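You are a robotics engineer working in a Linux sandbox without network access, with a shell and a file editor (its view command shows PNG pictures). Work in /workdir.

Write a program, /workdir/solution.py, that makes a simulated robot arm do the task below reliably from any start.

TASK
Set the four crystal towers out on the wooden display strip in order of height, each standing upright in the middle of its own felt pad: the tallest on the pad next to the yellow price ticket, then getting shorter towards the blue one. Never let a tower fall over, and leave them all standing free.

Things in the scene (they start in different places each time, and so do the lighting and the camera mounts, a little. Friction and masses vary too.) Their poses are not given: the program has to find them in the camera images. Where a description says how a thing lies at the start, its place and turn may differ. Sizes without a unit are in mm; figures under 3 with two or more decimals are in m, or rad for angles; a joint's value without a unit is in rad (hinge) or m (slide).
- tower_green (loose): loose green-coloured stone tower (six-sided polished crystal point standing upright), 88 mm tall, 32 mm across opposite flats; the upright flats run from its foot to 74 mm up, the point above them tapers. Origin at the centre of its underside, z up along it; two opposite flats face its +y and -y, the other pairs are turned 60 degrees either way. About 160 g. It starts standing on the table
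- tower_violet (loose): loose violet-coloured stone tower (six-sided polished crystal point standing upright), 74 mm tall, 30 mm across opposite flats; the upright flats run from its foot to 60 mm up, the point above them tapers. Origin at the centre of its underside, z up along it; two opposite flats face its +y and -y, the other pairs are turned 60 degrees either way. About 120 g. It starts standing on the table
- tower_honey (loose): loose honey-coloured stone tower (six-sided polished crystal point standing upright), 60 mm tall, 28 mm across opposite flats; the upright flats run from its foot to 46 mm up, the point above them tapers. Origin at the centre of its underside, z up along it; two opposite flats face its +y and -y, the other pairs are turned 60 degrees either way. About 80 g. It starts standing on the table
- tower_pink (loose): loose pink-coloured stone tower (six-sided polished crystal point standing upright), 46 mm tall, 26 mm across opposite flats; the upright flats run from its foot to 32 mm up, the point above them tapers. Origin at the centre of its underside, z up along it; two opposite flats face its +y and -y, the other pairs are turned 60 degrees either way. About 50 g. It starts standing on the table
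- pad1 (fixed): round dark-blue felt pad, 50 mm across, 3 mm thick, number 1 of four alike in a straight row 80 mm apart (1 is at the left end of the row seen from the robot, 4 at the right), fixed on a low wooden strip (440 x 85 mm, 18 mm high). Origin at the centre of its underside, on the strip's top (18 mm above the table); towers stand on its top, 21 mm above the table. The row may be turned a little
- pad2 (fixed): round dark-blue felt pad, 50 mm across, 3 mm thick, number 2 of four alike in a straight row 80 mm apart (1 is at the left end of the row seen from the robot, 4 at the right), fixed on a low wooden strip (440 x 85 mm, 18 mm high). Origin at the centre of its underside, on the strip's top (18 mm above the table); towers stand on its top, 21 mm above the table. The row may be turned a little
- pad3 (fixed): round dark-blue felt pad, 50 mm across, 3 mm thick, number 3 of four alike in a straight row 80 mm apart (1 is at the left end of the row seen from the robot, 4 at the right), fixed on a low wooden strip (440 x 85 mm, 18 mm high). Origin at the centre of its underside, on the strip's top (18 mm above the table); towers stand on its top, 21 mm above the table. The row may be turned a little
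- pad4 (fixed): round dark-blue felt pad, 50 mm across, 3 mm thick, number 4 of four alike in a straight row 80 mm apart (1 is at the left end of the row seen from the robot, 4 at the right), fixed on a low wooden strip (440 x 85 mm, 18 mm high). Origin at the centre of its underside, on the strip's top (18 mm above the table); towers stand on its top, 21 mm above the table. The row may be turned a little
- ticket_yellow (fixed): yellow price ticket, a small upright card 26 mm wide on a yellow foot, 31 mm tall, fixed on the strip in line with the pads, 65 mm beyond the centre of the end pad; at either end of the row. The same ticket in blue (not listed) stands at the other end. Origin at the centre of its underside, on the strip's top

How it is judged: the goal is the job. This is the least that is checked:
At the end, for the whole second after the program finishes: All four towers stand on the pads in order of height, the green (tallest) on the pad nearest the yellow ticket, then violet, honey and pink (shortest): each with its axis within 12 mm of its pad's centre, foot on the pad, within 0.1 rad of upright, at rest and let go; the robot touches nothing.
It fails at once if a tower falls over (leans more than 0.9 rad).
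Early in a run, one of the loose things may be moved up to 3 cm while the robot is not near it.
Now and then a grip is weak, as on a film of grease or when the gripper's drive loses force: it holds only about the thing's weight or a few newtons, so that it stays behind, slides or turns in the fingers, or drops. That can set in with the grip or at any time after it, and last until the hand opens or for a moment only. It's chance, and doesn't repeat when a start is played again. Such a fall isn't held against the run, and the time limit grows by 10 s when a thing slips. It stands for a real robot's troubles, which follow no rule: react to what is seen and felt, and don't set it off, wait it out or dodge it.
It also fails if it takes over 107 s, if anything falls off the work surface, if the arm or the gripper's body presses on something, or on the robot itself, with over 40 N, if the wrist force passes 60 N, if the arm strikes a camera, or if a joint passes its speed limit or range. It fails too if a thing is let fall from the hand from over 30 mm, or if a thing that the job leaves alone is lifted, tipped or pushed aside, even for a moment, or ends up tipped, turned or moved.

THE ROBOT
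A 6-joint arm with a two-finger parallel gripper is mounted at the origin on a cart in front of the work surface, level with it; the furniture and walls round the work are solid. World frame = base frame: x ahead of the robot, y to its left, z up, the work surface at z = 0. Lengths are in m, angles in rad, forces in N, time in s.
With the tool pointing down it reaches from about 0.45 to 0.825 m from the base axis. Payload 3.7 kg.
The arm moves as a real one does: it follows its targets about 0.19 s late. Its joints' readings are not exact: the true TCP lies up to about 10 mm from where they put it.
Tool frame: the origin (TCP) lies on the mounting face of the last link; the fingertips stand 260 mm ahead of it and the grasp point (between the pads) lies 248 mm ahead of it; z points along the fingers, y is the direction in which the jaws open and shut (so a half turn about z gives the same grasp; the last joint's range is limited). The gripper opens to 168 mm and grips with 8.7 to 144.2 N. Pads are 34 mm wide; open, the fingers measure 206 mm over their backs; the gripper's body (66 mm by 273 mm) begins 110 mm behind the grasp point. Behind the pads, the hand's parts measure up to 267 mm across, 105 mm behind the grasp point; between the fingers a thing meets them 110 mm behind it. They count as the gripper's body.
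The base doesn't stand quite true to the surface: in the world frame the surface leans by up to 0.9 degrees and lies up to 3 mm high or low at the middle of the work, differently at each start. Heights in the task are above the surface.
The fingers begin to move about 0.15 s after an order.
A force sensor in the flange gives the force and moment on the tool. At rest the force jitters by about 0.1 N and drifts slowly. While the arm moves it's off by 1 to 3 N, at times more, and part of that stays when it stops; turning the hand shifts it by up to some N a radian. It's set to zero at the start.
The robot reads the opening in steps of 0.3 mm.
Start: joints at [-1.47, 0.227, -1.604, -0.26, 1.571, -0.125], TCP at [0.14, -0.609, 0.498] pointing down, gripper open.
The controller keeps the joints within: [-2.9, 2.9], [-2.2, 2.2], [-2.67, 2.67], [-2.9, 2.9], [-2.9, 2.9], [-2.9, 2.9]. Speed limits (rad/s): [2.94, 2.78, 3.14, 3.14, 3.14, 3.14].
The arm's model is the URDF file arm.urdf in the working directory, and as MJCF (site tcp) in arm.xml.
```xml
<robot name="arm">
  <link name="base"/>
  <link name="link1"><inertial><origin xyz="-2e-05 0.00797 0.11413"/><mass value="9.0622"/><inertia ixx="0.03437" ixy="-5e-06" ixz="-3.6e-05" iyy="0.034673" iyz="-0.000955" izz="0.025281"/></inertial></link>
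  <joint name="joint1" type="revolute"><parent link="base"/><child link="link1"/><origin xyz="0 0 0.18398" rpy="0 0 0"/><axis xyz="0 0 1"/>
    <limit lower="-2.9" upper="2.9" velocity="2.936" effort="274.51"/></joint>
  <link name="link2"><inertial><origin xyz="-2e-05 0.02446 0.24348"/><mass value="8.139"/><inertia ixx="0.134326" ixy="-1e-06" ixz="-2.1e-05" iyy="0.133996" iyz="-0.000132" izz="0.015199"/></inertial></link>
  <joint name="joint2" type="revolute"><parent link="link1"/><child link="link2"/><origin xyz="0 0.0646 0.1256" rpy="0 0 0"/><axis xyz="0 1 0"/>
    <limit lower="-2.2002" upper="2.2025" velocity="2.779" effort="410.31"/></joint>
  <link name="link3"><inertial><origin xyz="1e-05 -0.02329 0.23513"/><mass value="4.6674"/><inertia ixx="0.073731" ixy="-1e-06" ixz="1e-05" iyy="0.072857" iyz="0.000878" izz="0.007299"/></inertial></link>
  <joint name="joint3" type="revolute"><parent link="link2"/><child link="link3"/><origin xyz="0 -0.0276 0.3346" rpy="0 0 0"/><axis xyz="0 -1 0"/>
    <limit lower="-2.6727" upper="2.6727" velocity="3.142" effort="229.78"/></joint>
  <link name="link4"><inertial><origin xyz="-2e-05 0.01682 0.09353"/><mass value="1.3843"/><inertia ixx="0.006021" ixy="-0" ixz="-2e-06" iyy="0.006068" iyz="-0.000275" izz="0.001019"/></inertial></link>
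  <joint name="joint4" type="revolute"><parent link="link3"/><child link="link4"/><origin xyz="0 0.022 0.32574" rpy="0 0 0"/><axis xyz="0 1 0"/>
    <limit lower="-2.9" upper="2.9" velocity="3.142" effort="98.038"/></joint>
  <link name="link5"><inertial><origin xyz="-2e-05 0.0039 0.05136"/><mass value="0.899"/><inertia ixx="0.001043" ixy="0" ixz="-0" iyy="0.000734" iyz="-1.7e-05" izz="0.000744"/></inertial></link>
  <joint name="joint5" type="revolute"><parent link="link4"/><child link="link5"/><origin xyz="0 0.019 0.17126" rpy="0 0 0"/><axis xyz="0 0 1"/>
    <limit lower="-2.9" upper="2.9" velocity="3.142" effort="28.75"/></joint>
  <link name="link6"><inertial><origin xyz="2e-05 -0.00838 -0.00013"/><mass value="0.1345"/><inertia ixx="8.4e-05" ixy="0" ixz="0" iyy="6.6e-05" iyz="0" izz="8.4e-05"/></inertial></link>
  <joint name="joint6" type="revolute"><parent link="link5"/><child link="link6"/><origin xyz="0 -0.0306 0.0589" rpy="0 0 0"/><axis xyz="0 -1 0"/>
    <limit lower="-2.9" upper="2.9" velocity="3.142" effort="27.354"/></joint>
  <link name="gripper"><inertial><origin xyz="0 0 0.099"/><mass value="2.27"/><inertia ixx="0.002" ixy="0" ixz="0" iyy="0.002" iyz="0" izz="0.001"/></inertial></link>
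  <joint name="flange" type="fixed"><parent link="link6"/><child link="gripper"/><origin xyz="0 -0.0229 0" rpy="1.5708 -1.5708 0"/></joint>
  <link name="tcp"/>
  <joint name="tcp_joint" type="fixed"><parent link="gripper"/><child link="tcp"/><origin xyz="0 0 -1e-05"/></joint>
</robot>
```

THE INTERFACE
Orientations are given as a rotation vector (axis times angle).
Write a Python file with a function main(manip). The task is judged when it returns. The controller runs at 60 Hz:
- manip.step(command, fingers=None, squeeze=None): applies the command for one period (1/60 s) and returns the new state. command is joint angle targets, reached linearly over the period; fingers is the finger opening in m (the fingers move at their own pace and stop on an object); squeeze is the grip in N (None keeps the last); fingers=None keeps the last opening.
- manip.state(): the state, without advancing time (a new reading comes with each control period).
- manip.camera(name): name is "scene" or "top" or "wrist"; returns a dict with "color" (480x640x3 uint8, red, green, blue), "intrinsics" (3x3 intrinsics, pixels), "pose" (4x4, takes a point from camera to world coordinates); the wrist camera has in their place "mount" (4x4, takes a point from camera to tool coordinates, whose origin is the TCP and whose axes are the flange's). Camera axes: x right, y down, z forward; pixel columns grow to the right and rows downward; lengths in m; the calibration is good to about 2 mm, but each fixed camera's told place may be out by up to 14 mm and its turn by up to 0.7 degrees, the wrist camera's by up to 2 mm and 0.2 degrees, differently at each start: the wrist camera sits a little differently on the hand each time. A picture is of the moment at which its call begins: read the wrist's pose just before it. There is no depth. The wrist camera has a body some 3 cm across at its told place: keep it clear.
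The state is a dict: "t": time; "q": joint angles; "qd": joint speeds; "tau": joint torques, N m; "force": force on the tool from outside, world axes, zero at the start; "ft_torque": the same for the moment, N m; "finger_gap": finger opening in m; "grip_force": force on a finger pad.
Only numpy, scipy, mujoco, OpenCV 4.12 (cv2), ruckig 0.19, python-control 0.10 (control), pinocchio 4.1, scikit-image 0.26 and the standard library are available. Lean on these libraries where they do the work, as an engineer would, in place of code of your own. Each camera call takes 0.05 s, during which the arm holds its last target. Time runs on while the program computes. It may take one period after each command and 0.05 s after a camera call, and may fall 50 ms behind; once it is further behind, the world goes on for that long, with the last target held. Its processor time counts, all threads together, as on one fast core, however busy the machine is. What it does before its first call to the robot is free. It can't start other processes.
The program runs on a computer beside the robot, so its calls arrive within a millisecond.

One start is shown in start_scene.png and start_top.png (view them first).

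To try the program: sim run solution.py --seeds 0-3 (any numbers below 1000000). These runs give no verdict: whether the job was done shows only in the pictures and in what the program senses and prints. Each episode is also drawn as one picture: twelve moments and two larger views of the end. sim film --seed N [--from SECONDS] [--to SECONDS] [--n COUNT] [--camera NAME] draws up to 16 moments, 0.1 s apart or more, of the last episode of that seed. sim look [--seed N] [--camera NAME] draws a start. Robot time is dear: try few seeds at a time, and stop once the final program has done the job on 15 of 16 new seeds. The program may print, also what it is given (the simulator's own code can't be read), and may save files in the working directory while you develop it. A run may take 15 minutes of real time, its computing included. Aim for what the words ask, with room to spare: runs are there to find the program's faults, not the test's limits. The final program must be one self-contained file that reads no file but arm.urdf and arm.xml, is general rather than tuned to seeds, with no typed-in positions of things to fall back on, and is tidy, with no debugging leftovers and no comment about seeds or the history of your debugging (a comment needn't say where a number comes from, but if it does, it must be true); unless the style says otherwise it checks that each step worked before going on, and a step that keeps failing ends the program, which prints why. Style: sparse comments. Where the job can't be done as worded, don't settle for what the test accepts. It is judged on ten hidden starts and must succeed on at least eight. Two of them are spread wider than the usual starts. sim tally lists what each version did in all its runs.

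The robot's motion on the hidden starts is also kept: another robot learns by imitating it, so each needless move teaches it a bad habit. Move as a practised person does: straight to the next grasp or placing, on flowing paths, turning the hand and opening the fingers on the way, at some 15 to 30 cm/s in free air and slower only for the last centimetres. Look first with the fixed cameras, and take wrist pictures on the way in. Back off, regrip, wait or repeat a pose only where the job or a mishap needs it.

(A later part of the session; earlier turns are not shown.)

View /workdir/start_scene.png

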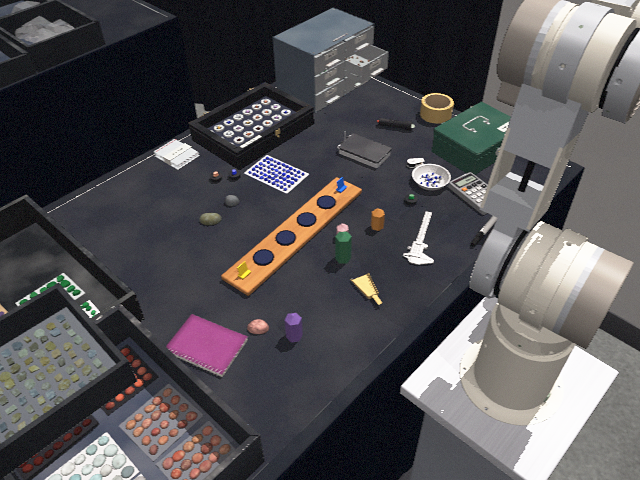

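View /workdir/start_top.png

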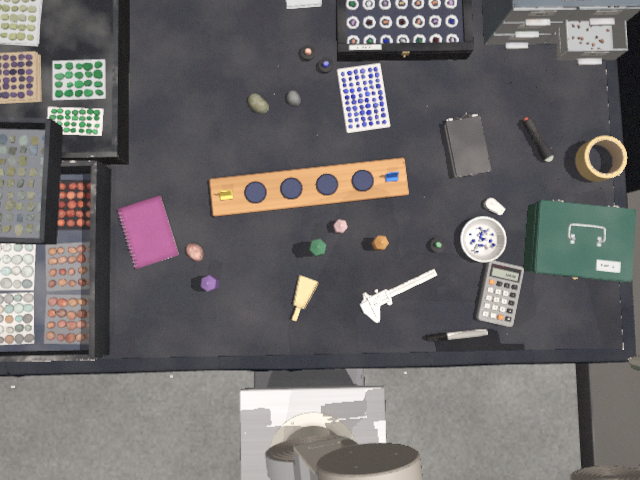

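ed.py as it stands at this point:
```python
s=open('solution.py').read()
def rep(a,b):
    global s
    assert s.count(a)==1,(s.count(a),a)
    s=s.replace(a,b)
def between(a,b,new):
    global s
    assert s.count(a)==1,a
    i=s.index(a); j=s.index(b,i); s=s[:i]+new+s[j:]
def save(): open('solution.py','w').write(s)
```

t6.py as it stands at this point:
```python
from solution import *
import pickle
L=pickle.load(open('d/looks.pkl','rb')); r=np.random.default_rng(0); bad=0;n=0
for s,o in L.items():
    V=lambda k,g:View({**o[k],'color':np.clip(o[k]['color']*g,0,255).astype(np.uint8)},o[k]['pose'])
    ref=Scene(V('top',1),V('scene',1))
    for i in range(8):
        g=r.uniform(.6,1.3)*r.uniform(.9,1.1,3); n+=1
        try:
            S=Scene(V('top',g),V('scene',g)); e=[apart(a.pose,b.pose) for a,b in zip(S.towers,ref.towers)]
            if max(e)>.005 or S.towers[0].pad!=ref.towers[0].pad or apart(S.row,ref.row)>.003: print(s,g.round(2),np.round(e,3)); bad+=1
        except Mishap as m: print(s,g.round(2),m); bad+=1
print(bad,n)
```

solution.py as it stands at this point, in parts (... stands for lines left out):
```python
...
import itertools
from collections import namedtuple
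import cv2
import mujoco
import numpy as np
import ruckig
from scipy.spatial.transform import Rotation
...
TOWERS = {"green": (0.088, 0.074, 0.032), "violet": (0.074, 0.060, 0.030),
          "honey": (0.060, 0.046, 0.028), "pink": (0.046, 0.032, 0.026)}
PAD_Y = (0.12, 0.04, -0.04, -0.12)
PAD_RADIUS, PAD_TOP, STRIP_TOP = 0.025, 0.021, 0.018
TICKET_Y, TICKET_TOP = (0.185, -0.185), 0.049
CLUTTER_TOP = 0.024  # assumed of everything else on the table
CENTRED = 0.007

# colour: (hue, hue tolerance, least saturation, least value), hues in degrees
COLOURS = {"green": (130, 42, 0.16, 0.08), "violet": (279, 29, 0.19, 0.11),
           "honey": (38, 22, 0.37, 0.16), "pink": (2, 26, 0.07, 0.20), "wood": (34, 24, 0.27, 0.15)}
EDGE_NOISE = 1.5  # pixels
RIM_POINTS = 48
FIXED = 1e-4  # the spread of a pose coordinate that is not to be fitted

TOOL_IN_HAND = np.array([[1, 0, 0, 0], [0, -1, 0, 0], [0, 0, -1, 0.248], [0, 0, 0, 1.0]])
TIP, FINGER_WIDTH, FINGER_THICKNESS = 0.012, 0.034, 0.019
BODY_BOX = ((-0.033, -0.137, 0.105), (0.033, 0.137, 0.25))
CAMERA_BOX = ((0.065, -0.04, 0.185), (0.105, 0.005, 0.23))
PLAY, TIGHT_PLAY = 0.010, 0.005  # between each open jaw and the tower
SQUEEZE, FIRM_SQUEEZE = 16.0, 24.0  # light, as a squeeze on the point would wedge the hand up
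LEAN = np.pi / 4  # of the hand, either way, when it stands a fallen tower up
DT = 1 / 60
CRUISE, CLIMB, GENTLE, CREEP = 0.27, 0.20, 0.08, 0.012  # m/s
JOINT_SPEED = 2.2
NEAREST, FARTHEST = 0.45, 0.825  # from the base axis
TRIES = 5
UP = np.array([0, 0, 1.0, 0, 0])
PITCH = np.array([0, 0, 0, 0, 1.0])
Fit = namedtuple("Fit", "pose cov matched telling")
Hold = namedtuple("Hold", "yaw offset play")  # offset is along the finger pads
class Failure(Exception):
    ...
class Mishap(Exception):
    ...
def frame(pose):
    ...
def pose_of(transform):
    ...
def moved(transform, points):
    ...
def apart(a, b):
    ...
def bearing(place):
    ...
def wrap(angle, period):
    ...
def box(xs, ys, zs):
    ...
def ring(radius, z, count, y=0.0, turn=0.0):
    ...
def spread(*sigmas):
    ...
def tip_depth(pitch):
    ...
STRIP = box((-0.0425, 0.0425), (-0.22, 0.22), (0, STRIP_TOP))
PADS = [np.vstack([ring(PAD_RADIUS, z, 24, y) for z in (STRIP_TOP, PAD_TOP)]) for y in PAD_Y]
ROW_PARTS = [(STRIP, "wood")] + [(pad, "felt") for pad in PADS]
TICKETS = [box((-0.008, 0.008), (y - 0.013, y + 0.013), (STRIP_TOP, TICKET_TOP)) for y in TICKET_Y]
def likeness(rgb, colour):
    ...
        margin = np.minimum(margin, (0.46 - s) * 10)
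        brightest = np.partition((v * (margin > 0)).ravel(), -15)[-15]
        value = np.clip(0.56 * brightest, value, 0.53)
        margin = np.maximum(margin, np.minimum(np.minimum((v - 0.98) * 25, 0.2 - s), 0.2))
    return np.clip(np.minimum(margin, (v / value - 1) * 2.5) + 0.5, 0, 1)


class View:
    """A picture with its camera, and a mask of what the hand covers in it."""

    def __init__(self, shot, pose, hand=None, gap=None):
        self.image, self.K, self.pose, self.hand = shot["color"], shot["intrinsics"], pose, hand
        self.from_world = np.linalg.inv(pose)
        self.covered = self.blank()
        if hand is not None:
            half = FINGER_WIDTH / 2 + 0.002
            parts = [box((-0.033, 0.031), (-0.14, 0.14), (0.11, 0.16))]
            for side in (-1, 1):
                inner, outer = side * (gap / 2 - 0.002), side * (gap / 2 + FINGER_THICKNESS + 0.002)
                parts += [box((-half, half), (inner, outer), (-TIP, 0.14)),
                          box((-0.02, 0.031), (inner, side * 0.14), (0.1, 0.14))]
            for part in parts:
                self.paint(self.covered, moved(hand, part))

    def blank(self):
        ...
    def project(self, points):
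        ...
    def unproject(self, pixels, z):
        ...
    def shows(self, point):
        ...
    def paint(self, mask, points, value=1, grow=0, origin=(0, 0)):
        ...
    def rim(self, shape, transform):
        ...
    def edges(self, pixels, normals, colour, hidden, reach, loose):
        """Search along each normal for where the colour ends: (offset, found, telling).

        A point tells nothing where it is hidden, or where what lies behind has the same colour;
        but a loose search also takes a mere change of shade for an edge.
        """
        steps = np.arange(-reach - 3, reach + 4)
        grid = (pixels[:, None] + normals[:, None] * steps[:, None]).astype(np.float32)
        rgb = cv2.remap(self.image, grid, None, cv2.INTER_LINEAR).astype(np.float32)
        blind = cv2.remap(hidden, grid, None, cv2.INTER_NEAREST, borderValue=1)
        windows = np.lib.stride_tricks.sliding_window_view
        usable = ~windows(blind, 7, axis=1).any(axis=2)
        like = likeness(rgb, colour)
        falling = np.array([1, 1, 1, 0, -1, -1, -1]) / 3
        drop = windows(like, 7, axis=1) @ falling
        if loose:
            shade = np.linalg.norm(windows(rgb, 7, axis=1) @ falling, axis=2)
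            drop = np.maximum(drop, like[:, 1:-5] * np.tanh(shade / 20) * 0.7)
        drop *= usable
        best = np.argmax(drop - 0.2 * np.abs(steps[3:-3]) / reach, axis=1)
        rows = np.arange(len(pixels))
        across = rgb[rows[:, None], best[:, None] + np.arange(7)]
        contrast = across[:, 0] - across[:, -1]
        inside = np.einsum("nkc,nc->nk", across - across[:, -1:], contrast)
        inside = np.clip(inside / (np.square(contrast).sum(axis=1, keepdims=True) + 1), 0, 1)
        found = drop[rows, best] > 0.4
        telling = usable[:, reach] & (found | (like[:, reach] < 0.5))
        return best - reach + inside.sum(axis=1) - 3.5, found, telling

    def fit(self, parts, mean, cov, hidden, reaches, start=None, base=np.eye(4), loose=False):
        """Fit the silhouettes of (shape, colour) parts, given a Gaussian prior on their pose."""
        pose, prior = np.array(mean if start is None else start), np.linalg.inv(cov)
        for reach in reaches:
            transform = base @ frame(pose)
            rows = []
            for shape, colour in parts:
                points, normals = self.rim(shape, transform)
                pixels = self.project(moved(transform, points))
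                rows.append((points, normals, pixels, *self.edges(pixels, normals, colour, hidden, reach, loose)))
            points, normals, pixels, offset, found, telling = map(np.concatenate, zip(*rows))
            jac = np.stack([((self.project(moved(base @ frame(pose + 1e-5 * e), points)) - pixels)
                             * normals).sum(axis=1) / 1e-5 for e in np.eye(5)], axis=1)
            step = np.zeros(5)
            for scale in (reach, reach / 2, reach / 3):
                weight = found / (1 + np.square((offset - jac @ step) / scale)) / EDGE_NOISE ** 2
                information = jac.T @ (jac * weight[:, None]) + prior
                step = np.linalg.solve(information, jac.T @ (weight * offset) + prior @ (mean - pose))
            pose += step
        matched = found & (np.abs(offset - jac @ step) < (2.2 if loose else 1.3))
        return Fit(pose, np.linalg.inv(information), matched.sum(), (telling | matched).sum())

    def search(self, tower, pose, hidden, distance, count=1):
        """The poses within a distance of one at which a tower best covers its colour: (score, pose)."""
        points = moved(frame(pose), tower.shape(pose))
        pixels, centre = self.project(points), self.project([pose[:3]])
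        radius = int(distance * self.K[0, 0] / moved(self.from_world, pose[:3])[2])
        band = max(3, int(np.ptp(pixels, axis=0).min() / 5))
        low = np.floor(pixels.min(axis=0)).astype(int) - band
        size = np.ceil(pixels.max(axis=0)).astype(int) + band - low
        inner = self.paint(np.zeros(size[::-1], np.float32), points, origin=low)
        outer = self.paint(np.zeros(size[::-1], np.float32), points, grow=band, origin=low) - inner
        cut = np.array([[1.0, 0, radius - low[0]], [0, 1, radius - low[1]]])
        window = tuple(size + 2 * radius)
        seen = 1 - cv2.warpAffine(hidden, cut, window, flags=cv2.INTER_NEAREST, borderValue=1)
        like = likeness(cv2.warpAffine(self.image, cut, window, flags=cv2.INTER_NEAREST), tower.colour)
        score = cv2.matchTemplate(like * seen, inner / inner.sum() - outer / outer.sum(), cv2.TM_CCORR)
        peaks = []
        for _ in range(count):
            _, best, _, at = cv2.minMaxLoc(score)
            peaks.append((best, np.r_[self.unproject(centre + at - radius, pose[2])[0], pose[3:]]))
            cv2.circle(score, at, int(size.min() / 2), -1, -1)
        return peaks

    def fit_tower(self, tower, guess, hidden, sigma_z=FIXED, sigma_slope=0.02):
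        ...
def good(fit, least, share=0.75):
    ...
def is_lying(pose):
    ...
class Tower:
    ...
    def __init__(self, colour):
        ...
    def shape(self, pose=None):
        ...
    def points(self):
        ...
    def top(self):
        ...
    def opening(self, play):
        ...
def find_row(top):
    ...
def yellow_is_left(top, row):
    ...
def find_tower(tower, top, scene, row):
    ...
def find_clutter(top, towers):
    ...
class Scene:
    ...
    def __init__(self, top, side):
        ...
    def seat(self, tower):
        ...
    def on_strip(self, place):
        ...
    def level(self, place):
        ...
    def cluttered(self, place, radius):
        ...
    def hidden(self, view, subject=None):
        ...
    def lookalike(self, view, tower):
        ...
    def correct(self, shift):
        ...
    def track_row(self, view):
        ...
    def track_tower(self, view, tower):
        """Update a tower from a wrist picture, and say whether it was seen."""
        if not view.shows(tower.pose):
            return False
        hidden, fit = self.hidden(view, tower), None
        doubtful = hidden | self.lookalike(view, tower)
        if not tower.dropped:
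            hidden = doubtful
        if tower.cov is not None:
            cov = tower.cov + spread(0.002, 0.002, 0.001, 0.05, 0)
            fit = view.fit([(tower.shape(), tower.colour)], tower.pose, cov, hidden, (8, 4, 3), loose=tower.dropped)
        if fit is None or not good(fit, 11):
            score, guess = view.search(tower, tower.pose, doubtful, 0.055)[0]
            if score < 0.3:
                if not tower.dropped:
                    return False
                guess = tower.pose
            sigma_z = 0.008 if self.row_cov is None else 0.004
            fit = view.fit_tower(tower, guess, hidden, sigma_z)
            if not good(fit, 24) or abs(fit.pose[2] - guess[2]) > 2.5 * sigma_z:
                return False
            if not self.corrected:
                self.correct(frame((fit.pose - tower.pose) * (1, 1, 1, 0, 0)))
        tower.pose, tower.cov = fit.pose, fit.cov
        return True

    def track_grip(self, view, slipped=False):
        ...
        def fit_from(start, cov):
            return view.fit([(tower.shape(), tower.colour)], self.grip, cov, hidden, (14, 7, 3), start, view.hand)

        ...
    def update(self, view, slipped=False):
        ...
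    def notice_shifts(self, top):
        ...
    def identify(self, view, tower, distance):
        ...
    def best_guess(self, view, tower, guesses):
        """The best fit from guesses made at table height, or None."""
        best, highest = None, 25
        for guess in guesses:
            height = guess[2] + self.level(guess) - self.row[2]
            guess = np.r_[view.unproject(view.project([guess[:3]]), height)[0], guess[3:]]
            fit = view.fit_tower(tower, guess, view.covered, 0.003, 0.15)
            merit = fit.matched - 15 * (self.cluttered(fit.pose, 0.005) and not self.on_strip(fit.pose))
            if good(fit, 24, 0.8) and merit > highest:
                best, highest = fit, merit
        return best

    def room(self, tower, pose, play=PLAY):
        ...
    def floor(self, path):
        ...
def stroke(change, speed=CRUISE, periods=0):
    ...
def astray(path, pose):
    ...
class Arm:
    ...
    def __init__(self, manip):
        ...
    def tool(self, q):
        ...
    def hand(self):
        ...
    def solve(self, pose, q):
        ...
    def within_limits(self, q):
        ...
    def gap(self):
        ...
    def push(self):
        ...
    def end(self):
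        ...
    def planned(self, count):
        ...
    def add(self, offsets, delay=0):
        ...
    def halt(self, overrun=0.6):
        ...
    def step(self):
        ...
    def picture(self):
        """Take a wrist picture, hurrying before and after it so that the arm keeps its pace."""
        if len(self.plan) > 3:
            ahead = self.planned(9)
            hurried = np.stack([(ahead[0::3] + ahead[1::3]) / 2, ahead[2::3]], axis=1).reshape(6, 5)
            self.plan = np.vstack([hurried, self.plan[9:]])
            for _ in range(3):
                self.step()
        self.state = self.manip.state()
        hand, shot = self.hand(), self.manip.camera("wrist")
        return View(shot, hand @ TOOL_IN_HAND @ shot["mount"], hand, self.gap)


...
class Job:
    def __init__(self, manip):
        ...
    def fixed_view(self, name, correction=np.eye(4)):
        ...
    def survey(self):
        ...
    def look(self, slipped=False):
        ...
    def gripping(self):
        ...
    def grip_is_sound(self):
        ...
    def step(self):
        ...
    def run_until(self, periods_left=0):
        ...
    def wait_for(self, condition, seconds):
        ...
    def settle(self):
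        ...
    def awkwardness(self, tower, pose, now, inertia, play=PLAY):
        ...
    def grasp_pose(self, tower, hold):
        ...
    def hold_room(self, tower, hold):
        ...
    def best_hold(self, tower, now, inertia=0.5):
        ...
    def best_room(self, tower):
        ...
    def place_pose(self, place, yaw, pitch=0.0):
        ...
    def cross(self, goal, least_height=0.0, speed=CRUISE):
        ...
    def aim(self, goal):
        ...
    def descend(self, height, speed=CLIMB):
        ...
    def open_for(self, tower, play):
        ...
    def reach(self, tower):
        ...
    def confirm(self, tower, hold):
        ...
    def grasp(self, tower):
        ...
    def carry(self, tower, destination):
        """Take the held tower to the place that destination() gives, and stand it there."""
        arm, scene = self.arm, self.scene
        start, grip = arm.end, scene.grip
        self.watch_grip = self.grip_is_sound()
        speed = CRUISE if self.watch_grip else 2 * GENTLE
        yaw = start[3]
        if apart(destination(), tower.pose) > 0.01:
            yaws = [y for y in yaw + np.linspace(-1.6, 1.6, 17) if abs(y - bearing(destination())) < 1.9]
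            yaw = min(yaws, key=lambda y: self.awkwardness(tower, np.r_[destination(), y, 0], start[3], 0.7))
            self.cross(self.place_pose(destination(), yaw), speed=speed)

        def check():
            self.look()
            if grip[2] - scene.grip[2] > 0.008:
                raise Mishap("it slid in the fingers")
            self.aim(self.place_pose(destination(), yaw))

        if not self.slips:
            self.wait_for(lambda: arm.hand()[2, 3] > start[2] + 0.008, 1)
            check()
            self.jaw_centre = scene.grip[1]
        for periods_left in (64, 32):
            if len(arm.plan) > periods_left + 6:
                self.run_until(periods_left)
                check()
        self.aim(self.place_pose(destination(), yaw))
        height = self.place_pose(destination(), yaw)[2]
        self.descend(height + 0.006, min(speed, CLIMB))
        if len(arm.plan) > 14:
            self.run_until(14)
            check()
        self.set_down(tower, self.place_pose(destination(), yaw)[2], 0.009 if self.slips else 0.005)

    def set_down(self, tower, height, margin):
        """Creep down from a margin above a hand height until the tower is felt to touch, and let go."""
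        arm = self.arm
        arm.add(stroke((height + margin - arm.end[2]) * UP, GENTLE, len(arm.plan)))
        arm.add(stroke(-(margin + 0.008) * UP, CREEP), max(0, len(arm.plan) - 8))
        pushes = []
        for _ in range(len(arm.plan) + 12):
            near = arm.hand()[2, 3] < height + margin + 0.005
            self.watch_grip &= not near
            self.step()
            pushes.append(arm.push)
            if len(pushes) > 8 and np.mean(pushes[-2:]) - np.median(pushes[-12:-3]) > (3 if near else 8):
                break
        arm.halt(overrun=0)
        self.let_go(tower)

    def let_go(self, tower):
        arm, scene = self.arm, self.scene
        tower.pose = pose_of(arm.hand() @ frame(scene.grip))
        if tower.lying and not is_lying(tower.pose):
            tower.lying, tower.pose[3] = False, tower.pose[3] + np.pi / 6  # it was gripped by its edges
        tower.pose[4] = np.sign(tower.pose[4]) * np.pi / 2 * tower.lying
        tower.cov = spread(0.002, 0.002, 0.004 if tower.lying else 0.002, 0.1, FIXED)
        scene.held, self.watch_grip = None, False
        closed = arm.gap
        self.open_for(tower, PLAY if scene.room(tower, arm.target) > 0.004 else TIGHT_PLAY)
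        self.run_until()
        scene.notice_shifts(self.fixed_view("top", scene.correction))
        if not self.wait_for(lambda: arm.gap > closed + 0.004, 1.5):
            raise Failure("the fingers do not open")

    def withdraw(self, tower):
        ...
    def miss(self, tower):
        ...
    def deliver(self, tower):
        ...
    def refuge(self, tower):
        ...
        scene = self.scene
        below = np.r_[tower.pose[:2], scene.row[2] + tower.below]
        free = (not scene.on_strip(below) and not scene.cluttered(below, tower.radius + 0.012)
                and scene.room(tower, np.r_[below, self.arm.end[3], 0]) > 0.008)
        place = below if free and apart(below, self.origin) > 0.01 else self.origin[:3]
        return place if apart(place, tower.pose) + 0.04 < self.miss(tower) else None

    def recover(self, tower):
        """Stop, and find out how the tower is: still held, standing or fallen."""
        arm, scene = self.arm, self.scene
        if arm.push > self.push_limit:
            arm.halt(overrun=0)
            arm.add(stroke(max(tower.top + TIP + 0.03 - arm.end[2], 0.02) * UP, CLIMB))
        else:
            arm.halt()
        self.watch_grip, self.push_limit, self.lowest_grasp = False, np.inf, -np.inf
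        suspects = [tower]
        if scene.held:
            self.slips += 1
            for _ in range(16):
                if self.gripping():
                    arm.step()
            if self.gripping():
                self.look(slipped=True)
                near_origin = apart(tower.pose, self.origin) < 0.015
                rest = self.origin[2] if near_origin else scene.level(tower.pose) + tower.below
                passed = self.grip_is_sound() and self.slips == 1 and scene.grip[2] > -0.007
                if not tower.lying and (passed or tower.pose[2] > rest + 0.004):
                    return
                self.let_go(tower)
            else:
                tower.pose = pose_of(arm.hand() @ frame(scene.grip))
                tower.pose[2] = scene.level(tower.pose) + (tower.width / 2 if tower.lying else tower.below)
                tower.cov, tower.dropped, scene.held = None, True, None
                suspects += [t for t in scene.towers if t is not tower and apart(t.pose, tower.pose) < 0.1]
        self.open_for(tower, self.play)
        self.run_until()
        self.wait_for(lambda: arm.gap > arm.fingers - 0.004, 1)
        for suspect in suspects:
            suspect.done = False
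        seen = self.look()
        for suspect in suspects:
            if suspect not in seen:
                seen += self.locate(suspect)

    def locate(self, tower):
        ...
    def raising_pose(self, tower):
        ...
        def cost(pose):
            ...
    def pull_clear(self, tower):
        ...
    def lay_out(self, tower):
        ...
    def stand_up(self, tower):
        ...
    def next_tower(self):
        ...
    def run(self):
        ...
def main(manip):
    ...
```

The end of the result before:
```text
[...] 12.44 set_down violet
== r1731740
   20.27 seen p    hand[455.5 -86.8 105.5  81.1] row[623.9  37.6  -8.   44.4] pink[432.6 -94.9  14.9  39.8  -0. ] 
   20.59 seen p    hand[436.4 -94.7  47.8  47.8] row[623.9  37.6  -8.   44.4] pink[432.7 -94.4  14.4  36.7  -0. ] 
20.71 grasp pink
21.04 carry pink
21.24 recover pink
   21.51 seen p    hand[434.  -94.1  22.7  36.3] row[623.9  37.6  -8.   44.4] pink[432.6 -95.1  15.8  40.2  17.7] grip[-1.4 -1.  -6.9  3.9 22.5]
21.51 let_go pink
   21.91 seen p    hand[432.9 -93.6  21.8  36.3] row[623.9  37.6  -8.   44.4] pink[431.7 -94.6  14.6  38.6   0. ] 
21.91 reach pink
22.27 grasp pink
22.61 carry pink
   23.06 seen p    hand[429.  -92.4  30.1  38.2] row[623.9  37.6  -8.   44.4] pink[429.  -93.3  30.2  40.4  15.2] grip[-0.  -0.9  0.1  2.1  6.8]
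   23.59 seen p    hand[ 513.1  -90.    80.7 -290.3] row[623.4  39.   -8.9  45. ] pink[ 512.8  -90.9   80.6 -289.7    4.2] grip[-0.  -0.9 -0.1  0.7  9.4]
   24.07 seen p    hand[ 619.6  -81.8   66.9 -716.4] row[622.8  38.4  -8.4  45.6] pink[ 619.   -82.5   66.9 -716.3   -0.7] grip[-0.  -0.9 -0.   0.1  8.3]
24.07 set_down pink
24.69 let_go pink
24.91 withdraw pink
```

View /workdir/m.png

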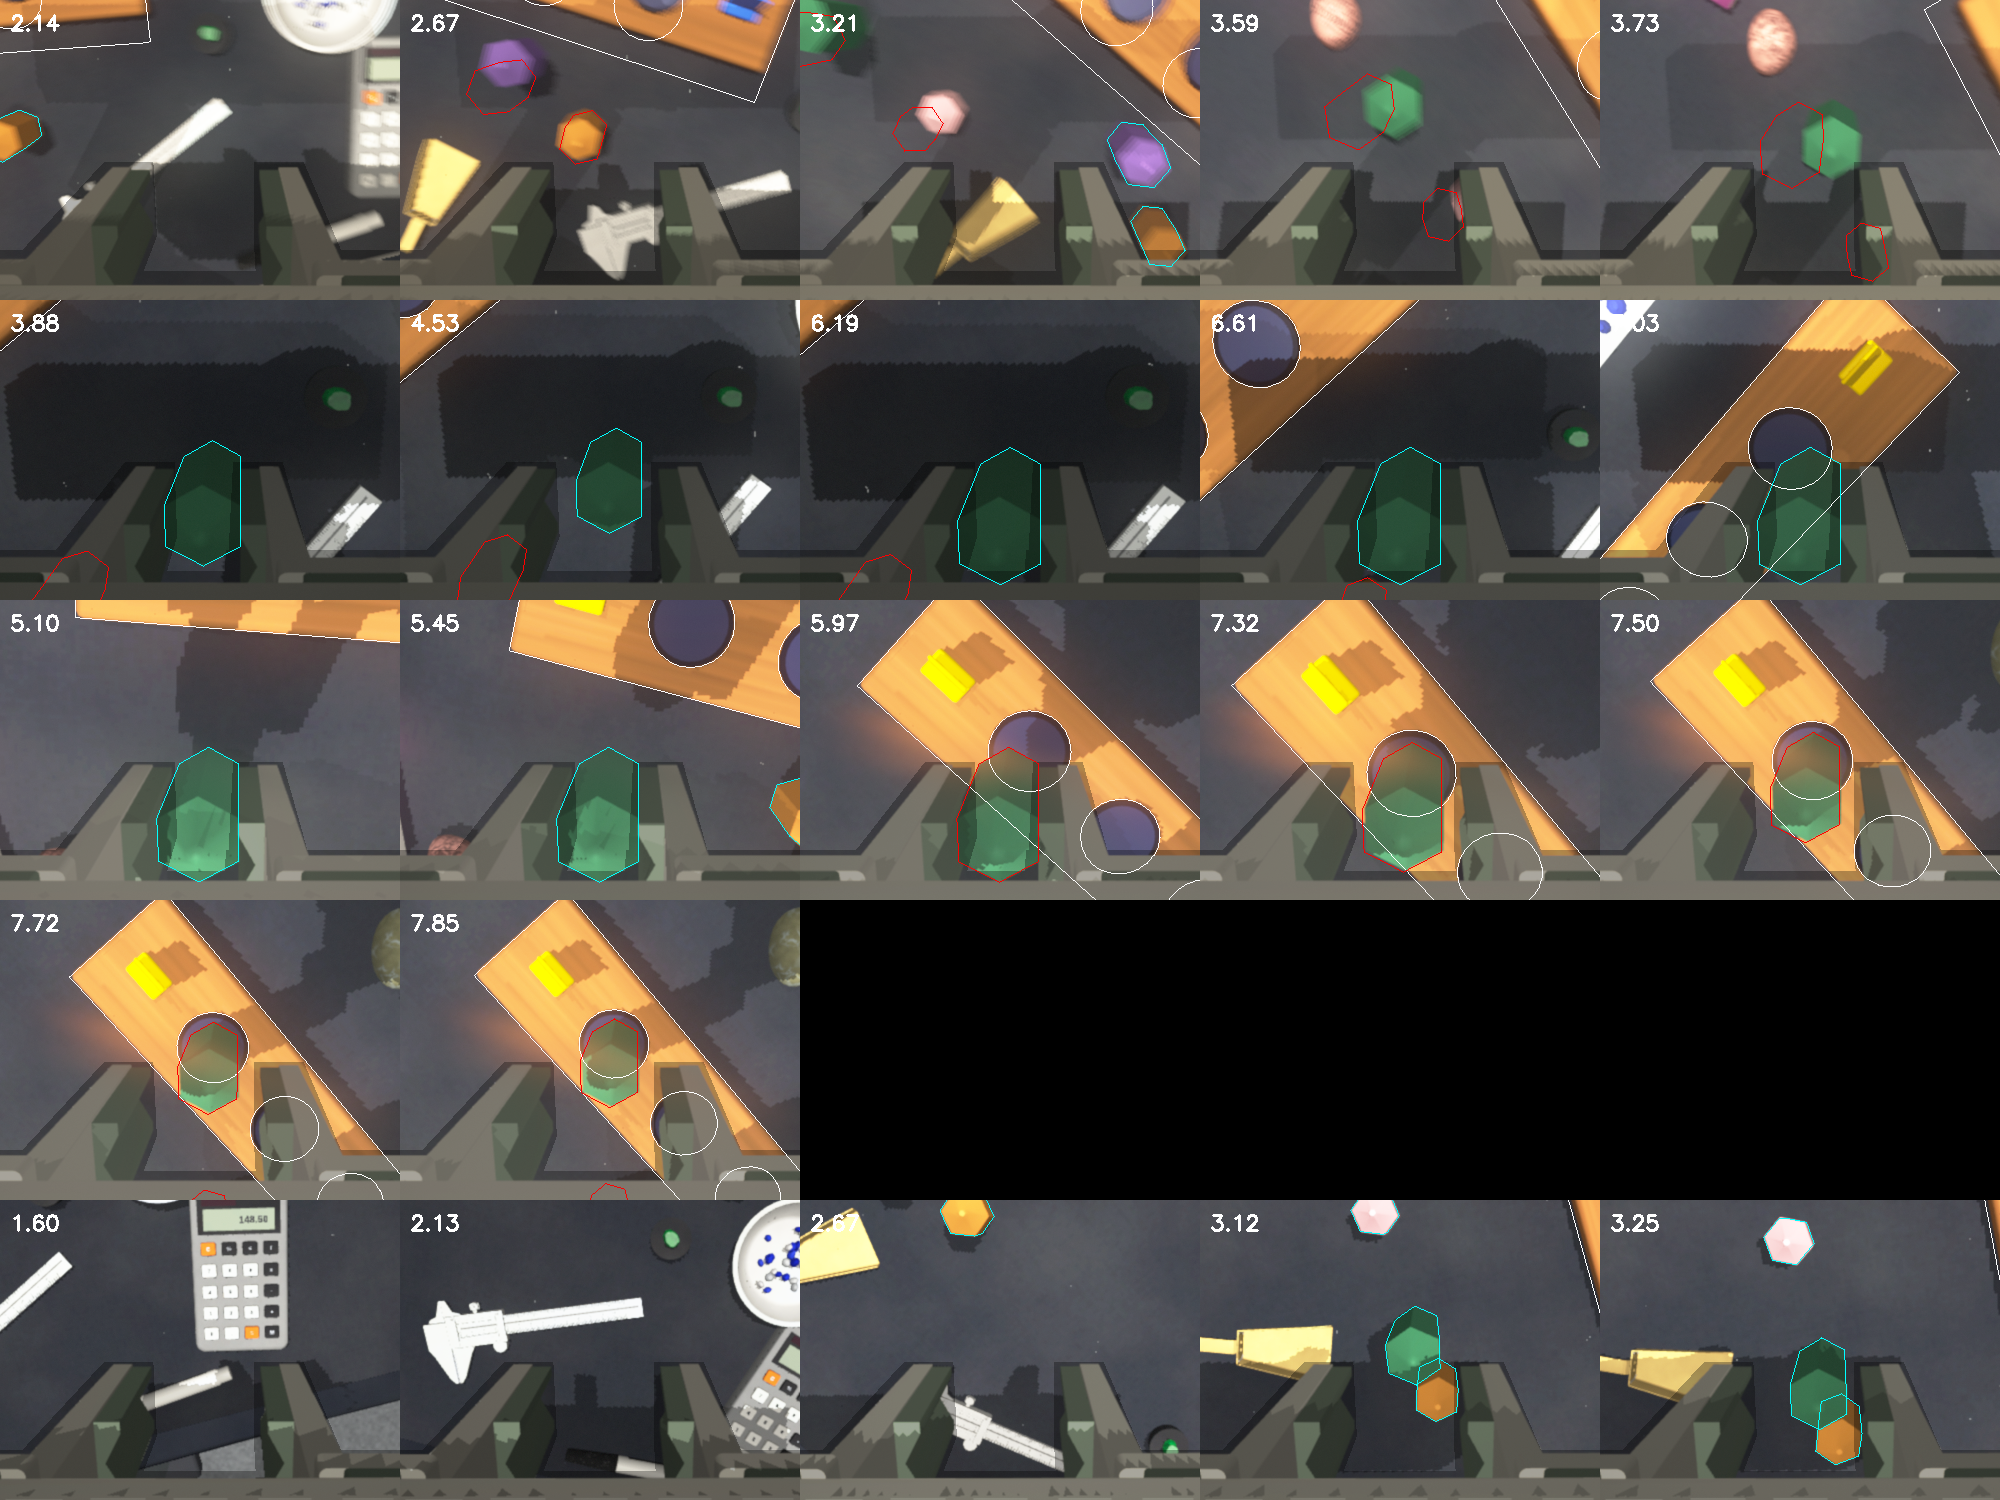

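```bash
cd /workdir; cat > t7.py <<'E'
from solution import *
import pickle,glob
np.set_printoptions(suppress=True,linewidth=200,precision=3)
def cloth(im):
    p=im[::8,::8].reshape(-1,3).astype(float); hi,lo=p.max(1),p.min(1); p=p[(hi>25)&(hi<125)&(lo>.62*hi)]
    return np.median(p/p.mean(1,keepdims=True),0)
L=pickle.load(open('d/looks.pkl','rb'))
for k in ('top','scene'):
    c=np.array([cloth(o[k]['color']) for o in L.values()]); print(k,c.min(0),np.median(c,0),c.max(0))
for f in sorted(glob.glob('d/r1[5-7]?????.pkl')):
    R=pickle.load(open(f,'rb')); c=np.array([cloth(p[2]['color'][:350]) for p in R['pics'] if p[0]=='wrist'])
    print(f,cloth(R['pics'][0][2]['color']),cloth(R['pics'][1][2]['color']),np.median(c,0),c.std(0))
R=pickle.load(open('d/r1736106.pkl','rb'))
print([(round(l[0]['t'],2),round(l[0]['grip_force'],1),round(l[0]['force'][2])) for l in R['log'] if 3.4<l[0]['t']<4.4])
R=pickle.load(open('d/r1731740.pkl','rb'))
print([(round(l[0]['t'],2),round(l[0]['grip_force'],1),round(l[0]['force'][2])) for l in R['log'] if 9.45<l[0]['t']<10.1])
E
python t7.py; cat > rp.py <<'E'
from solution import *
import pickle,sys
np.set_printoptions(suppress=True,linewidth=200,precision=1)
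R=pickle.load(open(sys.argv[1],'rb'))
class M:
    def state(s): return R['log'][0][0]
A=Arm(M()); V=lambda i:View(R['pics'][i][2],R['pics'][i][2]['pose'])
S=Scene(V(0),V(1)); print('row',S.row*1e3,[(t.colour,t.pose*1e3) for t in S.towers])
f=View.fit
def fit(self,parts,*a,**k):
    r=f(self,parts,*a,**k); print('    ',parts[0][1],r.pose*1e3,r.matched,r.telling); return r
View.fit=fit
for n,st,c in R['pics'][2:2+int(sys.argv[2])]:
    T=A.tool(st['q']); v=View(c,T@c['mount'],T@np.linalg.inv(TOOL_IN_HAND),st['finger_gap']); print(st['t']); print([t.colour for t in S.update(v)])
E
python rp.py d/r1734389.pkl 6
```

```text
top [0.963 0.976 0.973] [0.996 0.983 1.022] [1.037 0.991 1.059]
scene [0.947 0.969 1.029] [0.969 0.979 1.057] [0.996 0.988 1.083]
d/r1597802.pkl [0.987 0.978 1.037] [0.963 0.983 1.062] [0.964 0.985 1.051] [0.002 0.001 0.003]
d/r1598166.pkl [1.004 0.983 1.013] [0.976 0.979 1.052] [0.974 0.984 1.042] [0.002 0.001 0.003]
d/r1598534.pkl [0.987 0.987 1.028] [0.982 0.981 1.043] [0.964 0.974 1.057] [0.004 0.002 0.004]
d/r1599312.pkl [0.996 0.986 1.017] [0.964 0.973 1.067] [0.962 0.981 1.056] [0.003 0.001 0.004]
d/r1602065.pkl [0.996 0.979 1.026] [0.97  0.969 1.067] [0.944 0.979 1.077] [0.003 0.002 0.005]
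d/r1602885.pkl [0.985 0.982 1.034] [0.983 0.983 1.041] [0.962 0.976 1.062] [0.003 0.001 0.004]
d/r1705029.pkl [0.987 0.978 1.037] [0.963 0.983 1.062] [0.965 0.986 1.05 ] [0.002 0.001 0.003]
d/r1730016.pkl [0.995 0.981 1.026] [0.954 0.976 1.076] [0.963 0.979 1.059] [0.003 0.001 0.004]
d/r1731740.pkl [0.991 0.98  1.031] [0.966 0.98  1.061] [0.951 0.983 1.067] [0.002 0.001 0.002]
d/r1734354.pkl [0.979 0.986 1.036] [0.95  0.973 1.08 ] [0.966 0.979 1.052] [0.01  0.005 0.009]
d/r1734389.pkl [1.022 0.987 0.99 ] [0.977 0.987 1.043] [0.99  0.981 1.027] [0.006 0.003 0.006]
d/r1736106.pkl [0.976 0.984 1.04 ] [0.959 0.982 1.067] [0.95  0.979 1.066] [0.008 0.004 0.006]
d/r1737117.pkl [0.984 0.984 1.033] [0.964 0.973 1.069] [0.966 0.972 1.062] [0.005 0.003 0.006]
d/r1738605.pkl [0.986 0.985 1.033] [0.966 0.983 1.062] [0.952 0.977 1.071] [0.004 0.001 0.004]
d/r1738885.pkl [0.982 0.986 1.033] [0.97  0.98  1.062] [0.951 0.976 1.074] [0.003 0.001 0.004]
[(3.41, 0.0, 0), (3.42, 16.0, -1), (3.44, 16.0, -2), (3.46, 16.0, -1), (3.48, 16.0, -1), (3.49, 16.0, 3), (3.51, 16.0, 6), (3.52, 16.0, 7), (3.54, 16.0, 9), (3.56, 16.0, 11), (3.58, 16.0, 12), (3.59, 16.0, 0), (3.61, 16.0, 2), (3.62, 16.0, 3), (3.64, 16.0, 1), (3.66, 16.0, 1), (3.67, 16.0, 1), (3.69, 16.0, -2), (3.71, 16.0, -4), (3.73, 16.0, -4), (3.74, 16.0, -4), (3.76, 16.0, -5), (3.77, 16.0, -4), (3.79, 16.0, -5), (3.81, 16.0, -5), (3.83, 16.0, -4), (3.84, 16.0, -4), (3.86, 16.0, -3), (3.88, 16.0, -3), (3.94, 16.0, -2), (3.96, 16.0, -1), (3.98, 16.0, -2), (3.99, 16.0, -1), (4.01, 16.0, -1), (4.03, 16.0, -1), (4.04, 15.9, 0), (4.06, 15.2, 0), (4.08, 0.1, 2), (4.09, 22.0, 24), (4.11, 20.5, 27), (4.12, 20.1, 25), (4.14, 20.3, 28), (4.16, 20.2, 26), (4.17, 20.2, 26), (4.19, 20.2, 25), (4.21, 20.3, 25), (4.22, 20.5, 26), (4.24, 7.5, 16), (4.26, 3.5, 7), (4.28, 0.3, 1), (4.29, 0.1, 0), (4.31, 0.0, -1), (4.33, 0.0, -1), (4.34, 0.0, 0), (4.36, 0.0, -1), (4.38, 0.0, 0), (4.39, 0.0, 0)]
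[(9.46, 16.0, 8), (9.47, 16.0, 11), (9.49, 16.0, 12), (9.51, 16.0, 13), (9.53, 16.0, 14), (9.54, 16.0, 14), (9.56, 16.0, 13), (9.57, 16.0, 14), (9.59, 16.0, 13), (9.61, 15.9, 2), (9.62, 11.2, 1), (9.64, 9.3, 1), (9.66, 8.6, 0), (9.68, 8.2, 0), (9.69, 8.0, -2), (9.71, 8.0, -2), (9.72, 7.9, -2), (9.74, 7.9, -2), (9.76, 7.9, -1), (9.78, 7.9, 0), (9.79, 7.9, 1), (9.81, 7.9, 2), (9.82, 7.9, 1), (9.84, 7.9, 1), (9.86, 7.9, 0), (9.88, 7.9, 0), (9.89, 7.9, 0), (10.01, 7.9, 1), (10.03, 7.9, 1), (10.04, 7.9, 0), (10.06, 7.9, 1), (10.07, 7.9, 1), (10.09, 7.9, 1)]
row [ 563.1  -52.4   -0.  -180.1   -0. ] [('green', array([444.4, 165.2,  42. , 895.5,  -0. ])), ('violet', array([470.9, -73. ,  35. , 767.8,   0. ])), ('honey', array([ 438.8, -135.3,   28. ,  -25.5,   -0. ])), ('pink', array([423.6,  68.4,  21. ,  32.6,   0. ]))]
2.1417
     wood [ 563.   -19.9  -13.4 -174.3   -0. ] 46 77
     violet [467.4 -47.8  33.5 817.8   0. ] 18 19
     violet [ 468.1  -48.9   35.9 1270.6    0. ] 15 19
     honey [ 418.8 -103.6   32.1 -137.2    0. ] 43 48
     honey [ 419.4 -103.8   32.6  602.3   -0. ] 34 48
['honey']
2.675
     wood [ 563.2  -24.6  -17.6 -173.6   -0. ] 79 152
     violet [470.2 -48.8  40.1 791.8   0. ] 32 48
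     violet [ 468.8  -49.6   38.6 1292.     0. ] 21 45
     honey [ 420.3 -101.9   30.3  -90.4    0. ] 25 48
     honey [ 421.6 -102.1   34.9   65.7    0. ] 29 48
     honey [ 422.1 -102.2   36.9   51.5    0. ] 28 48
[]
3.2083
     wood [ 564.4  -27.8  -15.9 -169.1    0. ] 86 202
     green [442.7 183.9  46.8 939.    0. ] 26 48
     green [ 440.2  185.3   41.1 1433.7    0. ] 17 46
     violet [471.6 -45.5  41.9 924.3  -0. ] 37 48
     violet [ 472.2  -45.2   43.1 1191.    -0. ] 27 48
     honey [ 421.  -100.3   27.8  -96.5    0. ] 28 29
     pink [424.5  90.3  26.8 172.1   0. ] 32 48
     pink [424.6  90.6  27.  225.9   0. ] 27 48
['violet', 'honey']
3.5917
     wood [ 567.5  -36.1  -21.4 -171.6    0. ] 63 155
     green [443.9 185.2  47.5 792.6  -0. ] 29 48
     green [ 443.8  184.9   41.9 1613.5   -0. ] 21 42
     violet [471.6 -45.5  41.9 924.3  -0. ] 0 0
     honey [ 421.  -100.3   27.8  -96.5    0. ] 0 0
[]
3.725
     wood [ 564.7  -34.   -16.4 -180.3    0. ] 57 117
     green [443.7 183.6  39.3 904.4   0. ] 29 46
     green [ 442.9  183.9   37.3 1370.    -0. ] 21 45
     violet [471.6 -45.5  41.9 924.3  -0. ] 0 0
[]
4.6583
     wood [ 564.8  -35.6  -10.  -171.2    0. ] 118 144
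     green [442.6 179.9  30.  829.8   0. ] 45 46
     green [ 442.5  180.1   30.7 1801.4   -0. ] 38 46
     violet [471.6 -45.5  41.9 924.3  -0. ] 0 0
     honey [ 421.  -100.3   27.8  -96.5    0. ] 0 0
['green']
```

```bash
cd /workdir; export OMP_NUM_THREADS=1 OPENBLAS_NUM_THREADS=1; python - <<'E'
from ed import *
rep('"green": (130, 42, 0.16, 0.08)','"green": (126, 48, 0.15, 0.07)')
rep("EDGE_NOISE = 1.5  # pixels\n","CLOTH_TINT = np.array([0.98, 0.98, 1.04])\nEXPOSURE = 0.016  # s, allowed for as motion blur\nEDGE_NOISE = 1.5  # pixels\n")
between("class View:","        if hand is not None:\n            half",'''def white_balanced(image, covered):
    """The picture with the cast of the light taken out, judging by the dark table cloth."""
    pixels = image[::8, ::8][covered[::8, ::8] == 0].astype(float)
    high, low = pixels.max(axis=1), pixels.min(axis=1)
    cloth = pixels[(high > 20) & (high < 125) & (low > 0.6 * high)]
    if len(cloth) < 200:
        return image
    gains = CLOTH_TINT / np.median(cloth / cloth.mean(axis=1, keepdims=True), axis=0)
    table = np.clip(np.arange(256)[:, None, None] * gains / gains.min(), 0, 255)
    return cv2.LUT(image, table.round().astype(np.uint8))


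class View:
    """A picture with its camera, and a mask of what the hand covers in it.

    For the wrist camera, drift is how the world moves against the hand during the exposure.
    """

    def __init__(self, shot, pose, hand=None, gap=None, drift=np.eye(4)):
        self.image, self.K, self.pose, self.hand, self.drift = shot["color"], shot["intrinsics"], pose, hand, drift
        self.from_world = np.linalg.inv(pose)
        self.covered = self.blank()
''')
rep('''                self.paint(self.covered, moved(hand, part))
''','''                self.paint(self.covered, moved(hand, part))
        self.image = white_balanced(self.image, self.covered)
''')
rep("drop = np.maximum(drop, like[:, 1:-5] * np.tanh(shade / 20) * 0.7)","drop = np.maximum(drop, (0.55 + 0.15 * like[:, 1:-5]) * np.tanh(shade / 14))")
between("    def fit(self, parts","    def search(self",'''    def fit(self, parts, mean, cov, hidden, reaches, start=None, in_hand=False, loose=False):
        """Fit the silhouettes of (shape, colour) parts, given a Gaussian prior on their pose."""
        base, drift = (self.hand, np.eye(4)) if in_hand else (np.eye(4), self.drift)
        pose, prior = np.array(mean if start is None else start), np.linalg.inv(cov)
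        for reach in reaches:
            transform = base @ frame(pose)
            rows = []
            for shape, colour in parts:
                points, normals = self.rim(shape, transform)
                pixels = self.project(moved(transform, points))
                blur = np.abs(((self.project(moved(drift @ transform, points)) - pixels) * normals).sum(axis=1))
                stretch = 1 + blur[:, None] / 7  # blurred edges are sampled, and trusted, more coarsely
                edges = self.edges(pixels, normals * stretch, colour, hidden, reach, loose)
                rows.append((points, normals / stretch, pixels, *edges))
            points, normals, pixels, offset, found, telling = map(np.concatenate, zip(*rows))
            jac = np.stack([((self.project(moved(base @ frame(pose + 1e-5 * e), points)) - pixels)
                             * normals).sum(axis=1) / 1e-5 for e in np.eye(5)], axis=1)
            step = np.zeros(5)
            for scale in (reach, reach / 2, reach / 3):
                weight = found / (1 + np.square((offset - jac @ step) / scale)) / EDGE_NOISE ** 2
                information = jac.T @ (jac * weight[:, None]) + prior
                step = np.linalg.solve(information, jac.T @ (weight * offset) + prior @ (mean - pose))
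            pose += step
        matched = found & (np.abs(offset - jac @ step) < (1.8 if loose else 1.3))
        return Fit(pose, np.linalg.inv(information), matched.sum(), (telling | matched).sum())

''')
rep("(14, 7, 3), start, view.hand)","(14, 7, 3), start, in_hand=True)")
rep('''        telling = usable[:, reach] & (found | (like[:, reach] < 0.5))''','''        telling = usable[:, reach] & (found | loose | (like[:, reach] < 0.5))''')
between("        hidden, fit = self.hidden(view, tower), None","            if not self.corrected:",'''        hidden = self.hidden(view, tower)
        doubtful = hidden | self.lookalike(view, tower)
        fit = None
        if tower.cov is not None:
            parts, cov = [(tower.shape(), tower.colour)], tower.cov + spread(0.002, 0.002, 0.001, 0.05, 0)
            fit = view.fit(parts, tower.pose, cov, doubtful, (8, 4, 3))
            if not good(fit, 12):  # glare can spoil its colour, but not its outline
                fit = view.fit(parts, tower.pose, cov, hidden, (4, 3, 3), loose=True)
                fit = fit if good(fit, 20) else None
        if fit is None:
            score, guess = view.search(tower, tower.pose, doubtful, 0.055)[0]
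            if score < 0.3:
                if not tower.dropped:
                    return False
                guess = tower.pose
            sigma_z = 0.008 if self.row_cov is None else 0.004
            fit = view.fit_tower(tower, guess, hidden if tower.dropped else doubtful, sigma_z)
            if not good(fit, 24, 0.7) or abs(fit.pose[2] - guess[2]) > 3 * sigma_z:
                return False
''')
rep('''            if good(fit, 24, 0.8) and merit > highest:''','''            taken = any(apart(t.pose, fit.pose) < 0.02 for t in self.towers if t is not tower)
            if good(fit, 24) and merit > highest and not taken:''')
rep('''        hand, shot = self.hand(), self.manip.camera("wrist")
        return View(shot, hand @ TOOL_IN_HAND @ shot["mount"], hand, self.gap)''','''        return self.view(self.manip.camera("wrist"))

    def view(self, shot):
        q = self.state["q"]
        tool = self.tool(q)
        drift = tool @ np.linalg.inv(self.tool(q + EXPOSURE * self.state["qd"]))
        return View(shot, tool @ shot["mount"], self.hand(), self.gap, drift)''')
rep('''        arm.halt(overrun=0)
        self.let_go(tower)
''','''        arm.halt(overrun=0)
        tower.pose = pose_of(arm.hand() @ frame(self.scene.grip))
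        self.let_go(tower)
''')
rep('''        tower.pose = pose_of(arm.hand() @ frame(scene.grip))
        if tower.lying and not''','''        if tower.lying and not''')
between("        if scene.held:\n            self.slips += 1","        self.open_for(tower, self.play)",'''        if scene.held and self.gripping() and scene.grip[2] < -0.006 and self.resting(tower):
            self.let_go(tower)
        elif scene.held:
            self.slips += 1
            for _ in range(16):
                if self.gripping():
                    arm.step()
            if self.gripping():
                self.look(slipped=True)
                passed = self.grip_is_sound() and self.slips == 1 and scene.grip[2] > -0.007
                if not tower.lying and (passed or not self.resting(tower)):
                    return
                self.let_go(tower)
            else:
                tower.pose = pose_of(arm.hand() @ frame(scene.grip))
                tower.pose[2] = scene.level(tower.pose) + (tower.width / 2 if tower.lying else tower.below)
                tower.pose[4] *= tower.lying
                tower.cov, tower.dropped, scene.held = None, True, None
                suspects += [t for t in scene.towers if t is not tower and apart(t.pose, tower.pose) < 0.1]
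''')
rep('''    def recover(self, tower):''','''    def resting(self, tower):
        """Whether the held tower, when last seen, had its foot on something."""
        near_origin = apart(tower.pose, self.origin) < 0.015
        return tower.pose[2] - 0.004 < (self.origin[2] if near_origin else self.scene.level(tower.pose) + tower.below)

    def recover(self, tower):''')
rep("if grip[2] - scene.grip[2] > 0.008:","if grip[2] - scene.grip[2] > 0.007:")
rep("start[2] + 0.008, 1)","start[2] + 0.006, 1)")
save()
E
sed -i "s|T=A.tool(st\['q'\]); v=View(.*finger_gap'\]);|A.state=st; v=A.view(c);|" rp.py; python rp.py d/r1734389.pkl 6; python t6.py
cat > t8.py <<'E'
# re-track every recorded look from the previous look's beliefs
from solution import *
import pickle,glob
np.set_printoptions(suppress=True,linewidth=200,precision=1)
for f in sorted(glob.glob('d/r1[5-9]?????.pkl')):
    R=pickle.load(open(f,'rb'))
    class M:
        def state(s): return R['log'][0][0]
    A=Arm(M()); V=lambda i:View(R['pics'][i][2],R['pics'][i][2]['pose']); S=Scene(V(0),V(1)); S.corrected=True; out=[]; ph=''
    for t,n,d in R['ev']:
        if n!='look': ph,cur=n,d; continue
        if ph not in('withdraw','reach') or d['held']: continue
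        _,A.state,c=R['pics'][d['i']]; v=A.view(c); S.row=d['row']; S.row_cov=np.eye(5)
        for x in S.towers: x.pose=d['poses'][x.colour].copy(); x.lying=d['lying'][x.colour]; x.cov=spread(.002,.002,.002,.05,FIXED)
        x=[x for x in S.towers if x.colour==cur][0]
        if ph=='reach' and apart(d['hand'],x.pose)>.05: continue
        ok=S.track_tower(v,x); e=(x.pose-d['poses'][cur])[:3]*1e3
        if not ok or abs(e).max()>2: out.append(f"{t:.1f} {ph} {cur} {'ok' if ok else 'MISS'} {e}")
    print(f,out)
E
python t8.py
```

```text
row [ 563.1  -52.4   -0.  -180.    -0. ] [('green', array([ 444.5,  165.2,   42. , -135.9,   -0. ])), ('violet', array([ 470.9,  -73.1,   35. , -248.5,   -0. ])), ('honey', array([ 438.8, -135.3,   28. ,  -28.1,   -0. ])), ('pink', array([423.6,  68.4,  21. ,  32.5,   0. ]))]
2.1417
     wood [ 563.2  -21.4  -13.8 -177.    -0. ] 64 78
     violet [ 467.3  -48.4   34.8 -243.1   -0. ] 19 19
     violet [467.3 -48.6  35.2 789.1  -0. ] 19 19
     honey [ 418.3 -101.5   28.  -145.5    0. ] 47 48
     honey [ 419.  -101.9   29.2  587.2   -0. ] 42 48
['honey']
2.675
     wood [ 562.7  -25.3  -13.5 -173.2    0. ] 138 155
     violet [ 468.1  -45.2   24.4 -246.3   -0. ] 42 48
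     violet [467.6 -45.1  23.1 664.6   0. ] 35 48
     honey [ 419.3 -101.3   26.7  -98.7    0. ] 44 48
     pink [418.7  97.3   7.4   8.1   0. ] 18 29
     pink [419.1  98.3   8.  772.5   0. ] 14 28
['violet', 'honey']
3.2083
     wood [ 564.1  -28.7  -14.5 -169.8    0. ] 136 205
     green [ 438.6  189.9   28.9 -198.7    0. ] 35 48
     green [437.8 190.1  27.7 640.2   0. ] 29 48
     violet [ 470.   -49.1   28.9 -189.5    0. ] 45 48
     honey [ 420.4 -101.5   26.8  -77.6    0. ] 25 25
     pink [419.6  91.8   8.5 178.6   0. ] 40 48
     pink [419.6  91.9   8.6 271.9   0. ] 39 48
['green', 'violet', 'honey', 'pink']
3.5917
     wood [ 566.5  -32.9  -15.8 -168.     0. ] 91 154
     green [ 441.7  185.2   31.7 -191.1    0. ] 44 48
     violet [ 470.   -49.1   28.9 -189.5    0. ] 0 0
     violet [ 470.   -49.1   28.9 -189.5    0. ] 0 0
     honey [ 420.4 -101.5   26.8  -77.6    0. ] 0 0
     honey [ 420.4 -101.5   26.8  -77.6    0. ] 0 0
     pink [422.3  90.7   9.6 144.    0. ] 1 2
     pink [422.7  90.5   9.9 143.5   0. ] 10 10
['green']
3.725
     wood [ 565.5  -34.4  -15.6 -171.2    0. ] 82 117
     green [ 442.1  182.4   31.5 -181.7    0. ] 41 46
     violet [ 470.   -49.1   28.9 -189.5    0. ] 0 0
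     violet [ 470.   -49.1   28.9 -189.5    0. ] 0 0
     pink [419.6  91.8   8.5 178.6   0. ] 0 0
     pink [419.6  91.8   8.5 178.6   0. ] 0 0
['green']
4.6583
     wood [ 565.5  -37.1  -12.8 -170.9    0. ] 119 145
     green [ 442.7  180.1   30.7 -205.6    0. ] 45 46
     violet [ 470.   -49.1   28.9 -189.5    0. ] 0 0
     violet [ 470.   -49.1   28.9 -189.5    0. ] 0 0
     honey [ 420.4 -101.5   26.8  -77.6    0. ] 0 0
     honey [ 420.4 -101.5   26.8  -77.6    0. ] 0 0
     pink [419.6  91.8   8.5 178.6   0. ] 0 0
     pink [419.6  91.8   8.5 178.6   0. ] 0 0
['green']
20 [0.63 0.63 0.63] [0.    0.    0.    0.134]
33 [1.27 1.21 1.36] the strip was not found
2 240
d/r1597802.pkl []
d/r1598166.pkl []
d/r1598534.pkl []
d/r1599312.pkl []
d/r1602065.pkl []
d/r1602885.pkl []
d/r1705029.pkl []
d/r1730016.pkl []
d/r1731740.pkl []
d/r1734354.pkl []
d/r1734389.pkl ['3.6 reach green ok [ 19.2 -11.6  -4.9]', '11.5 reach violet ok [-1.  -0.4 -3.2]']
d/r1736106.pkl []
d/r1737117.pkl []
d/r1738605.pkl []
d/r1738885.pkl []
```

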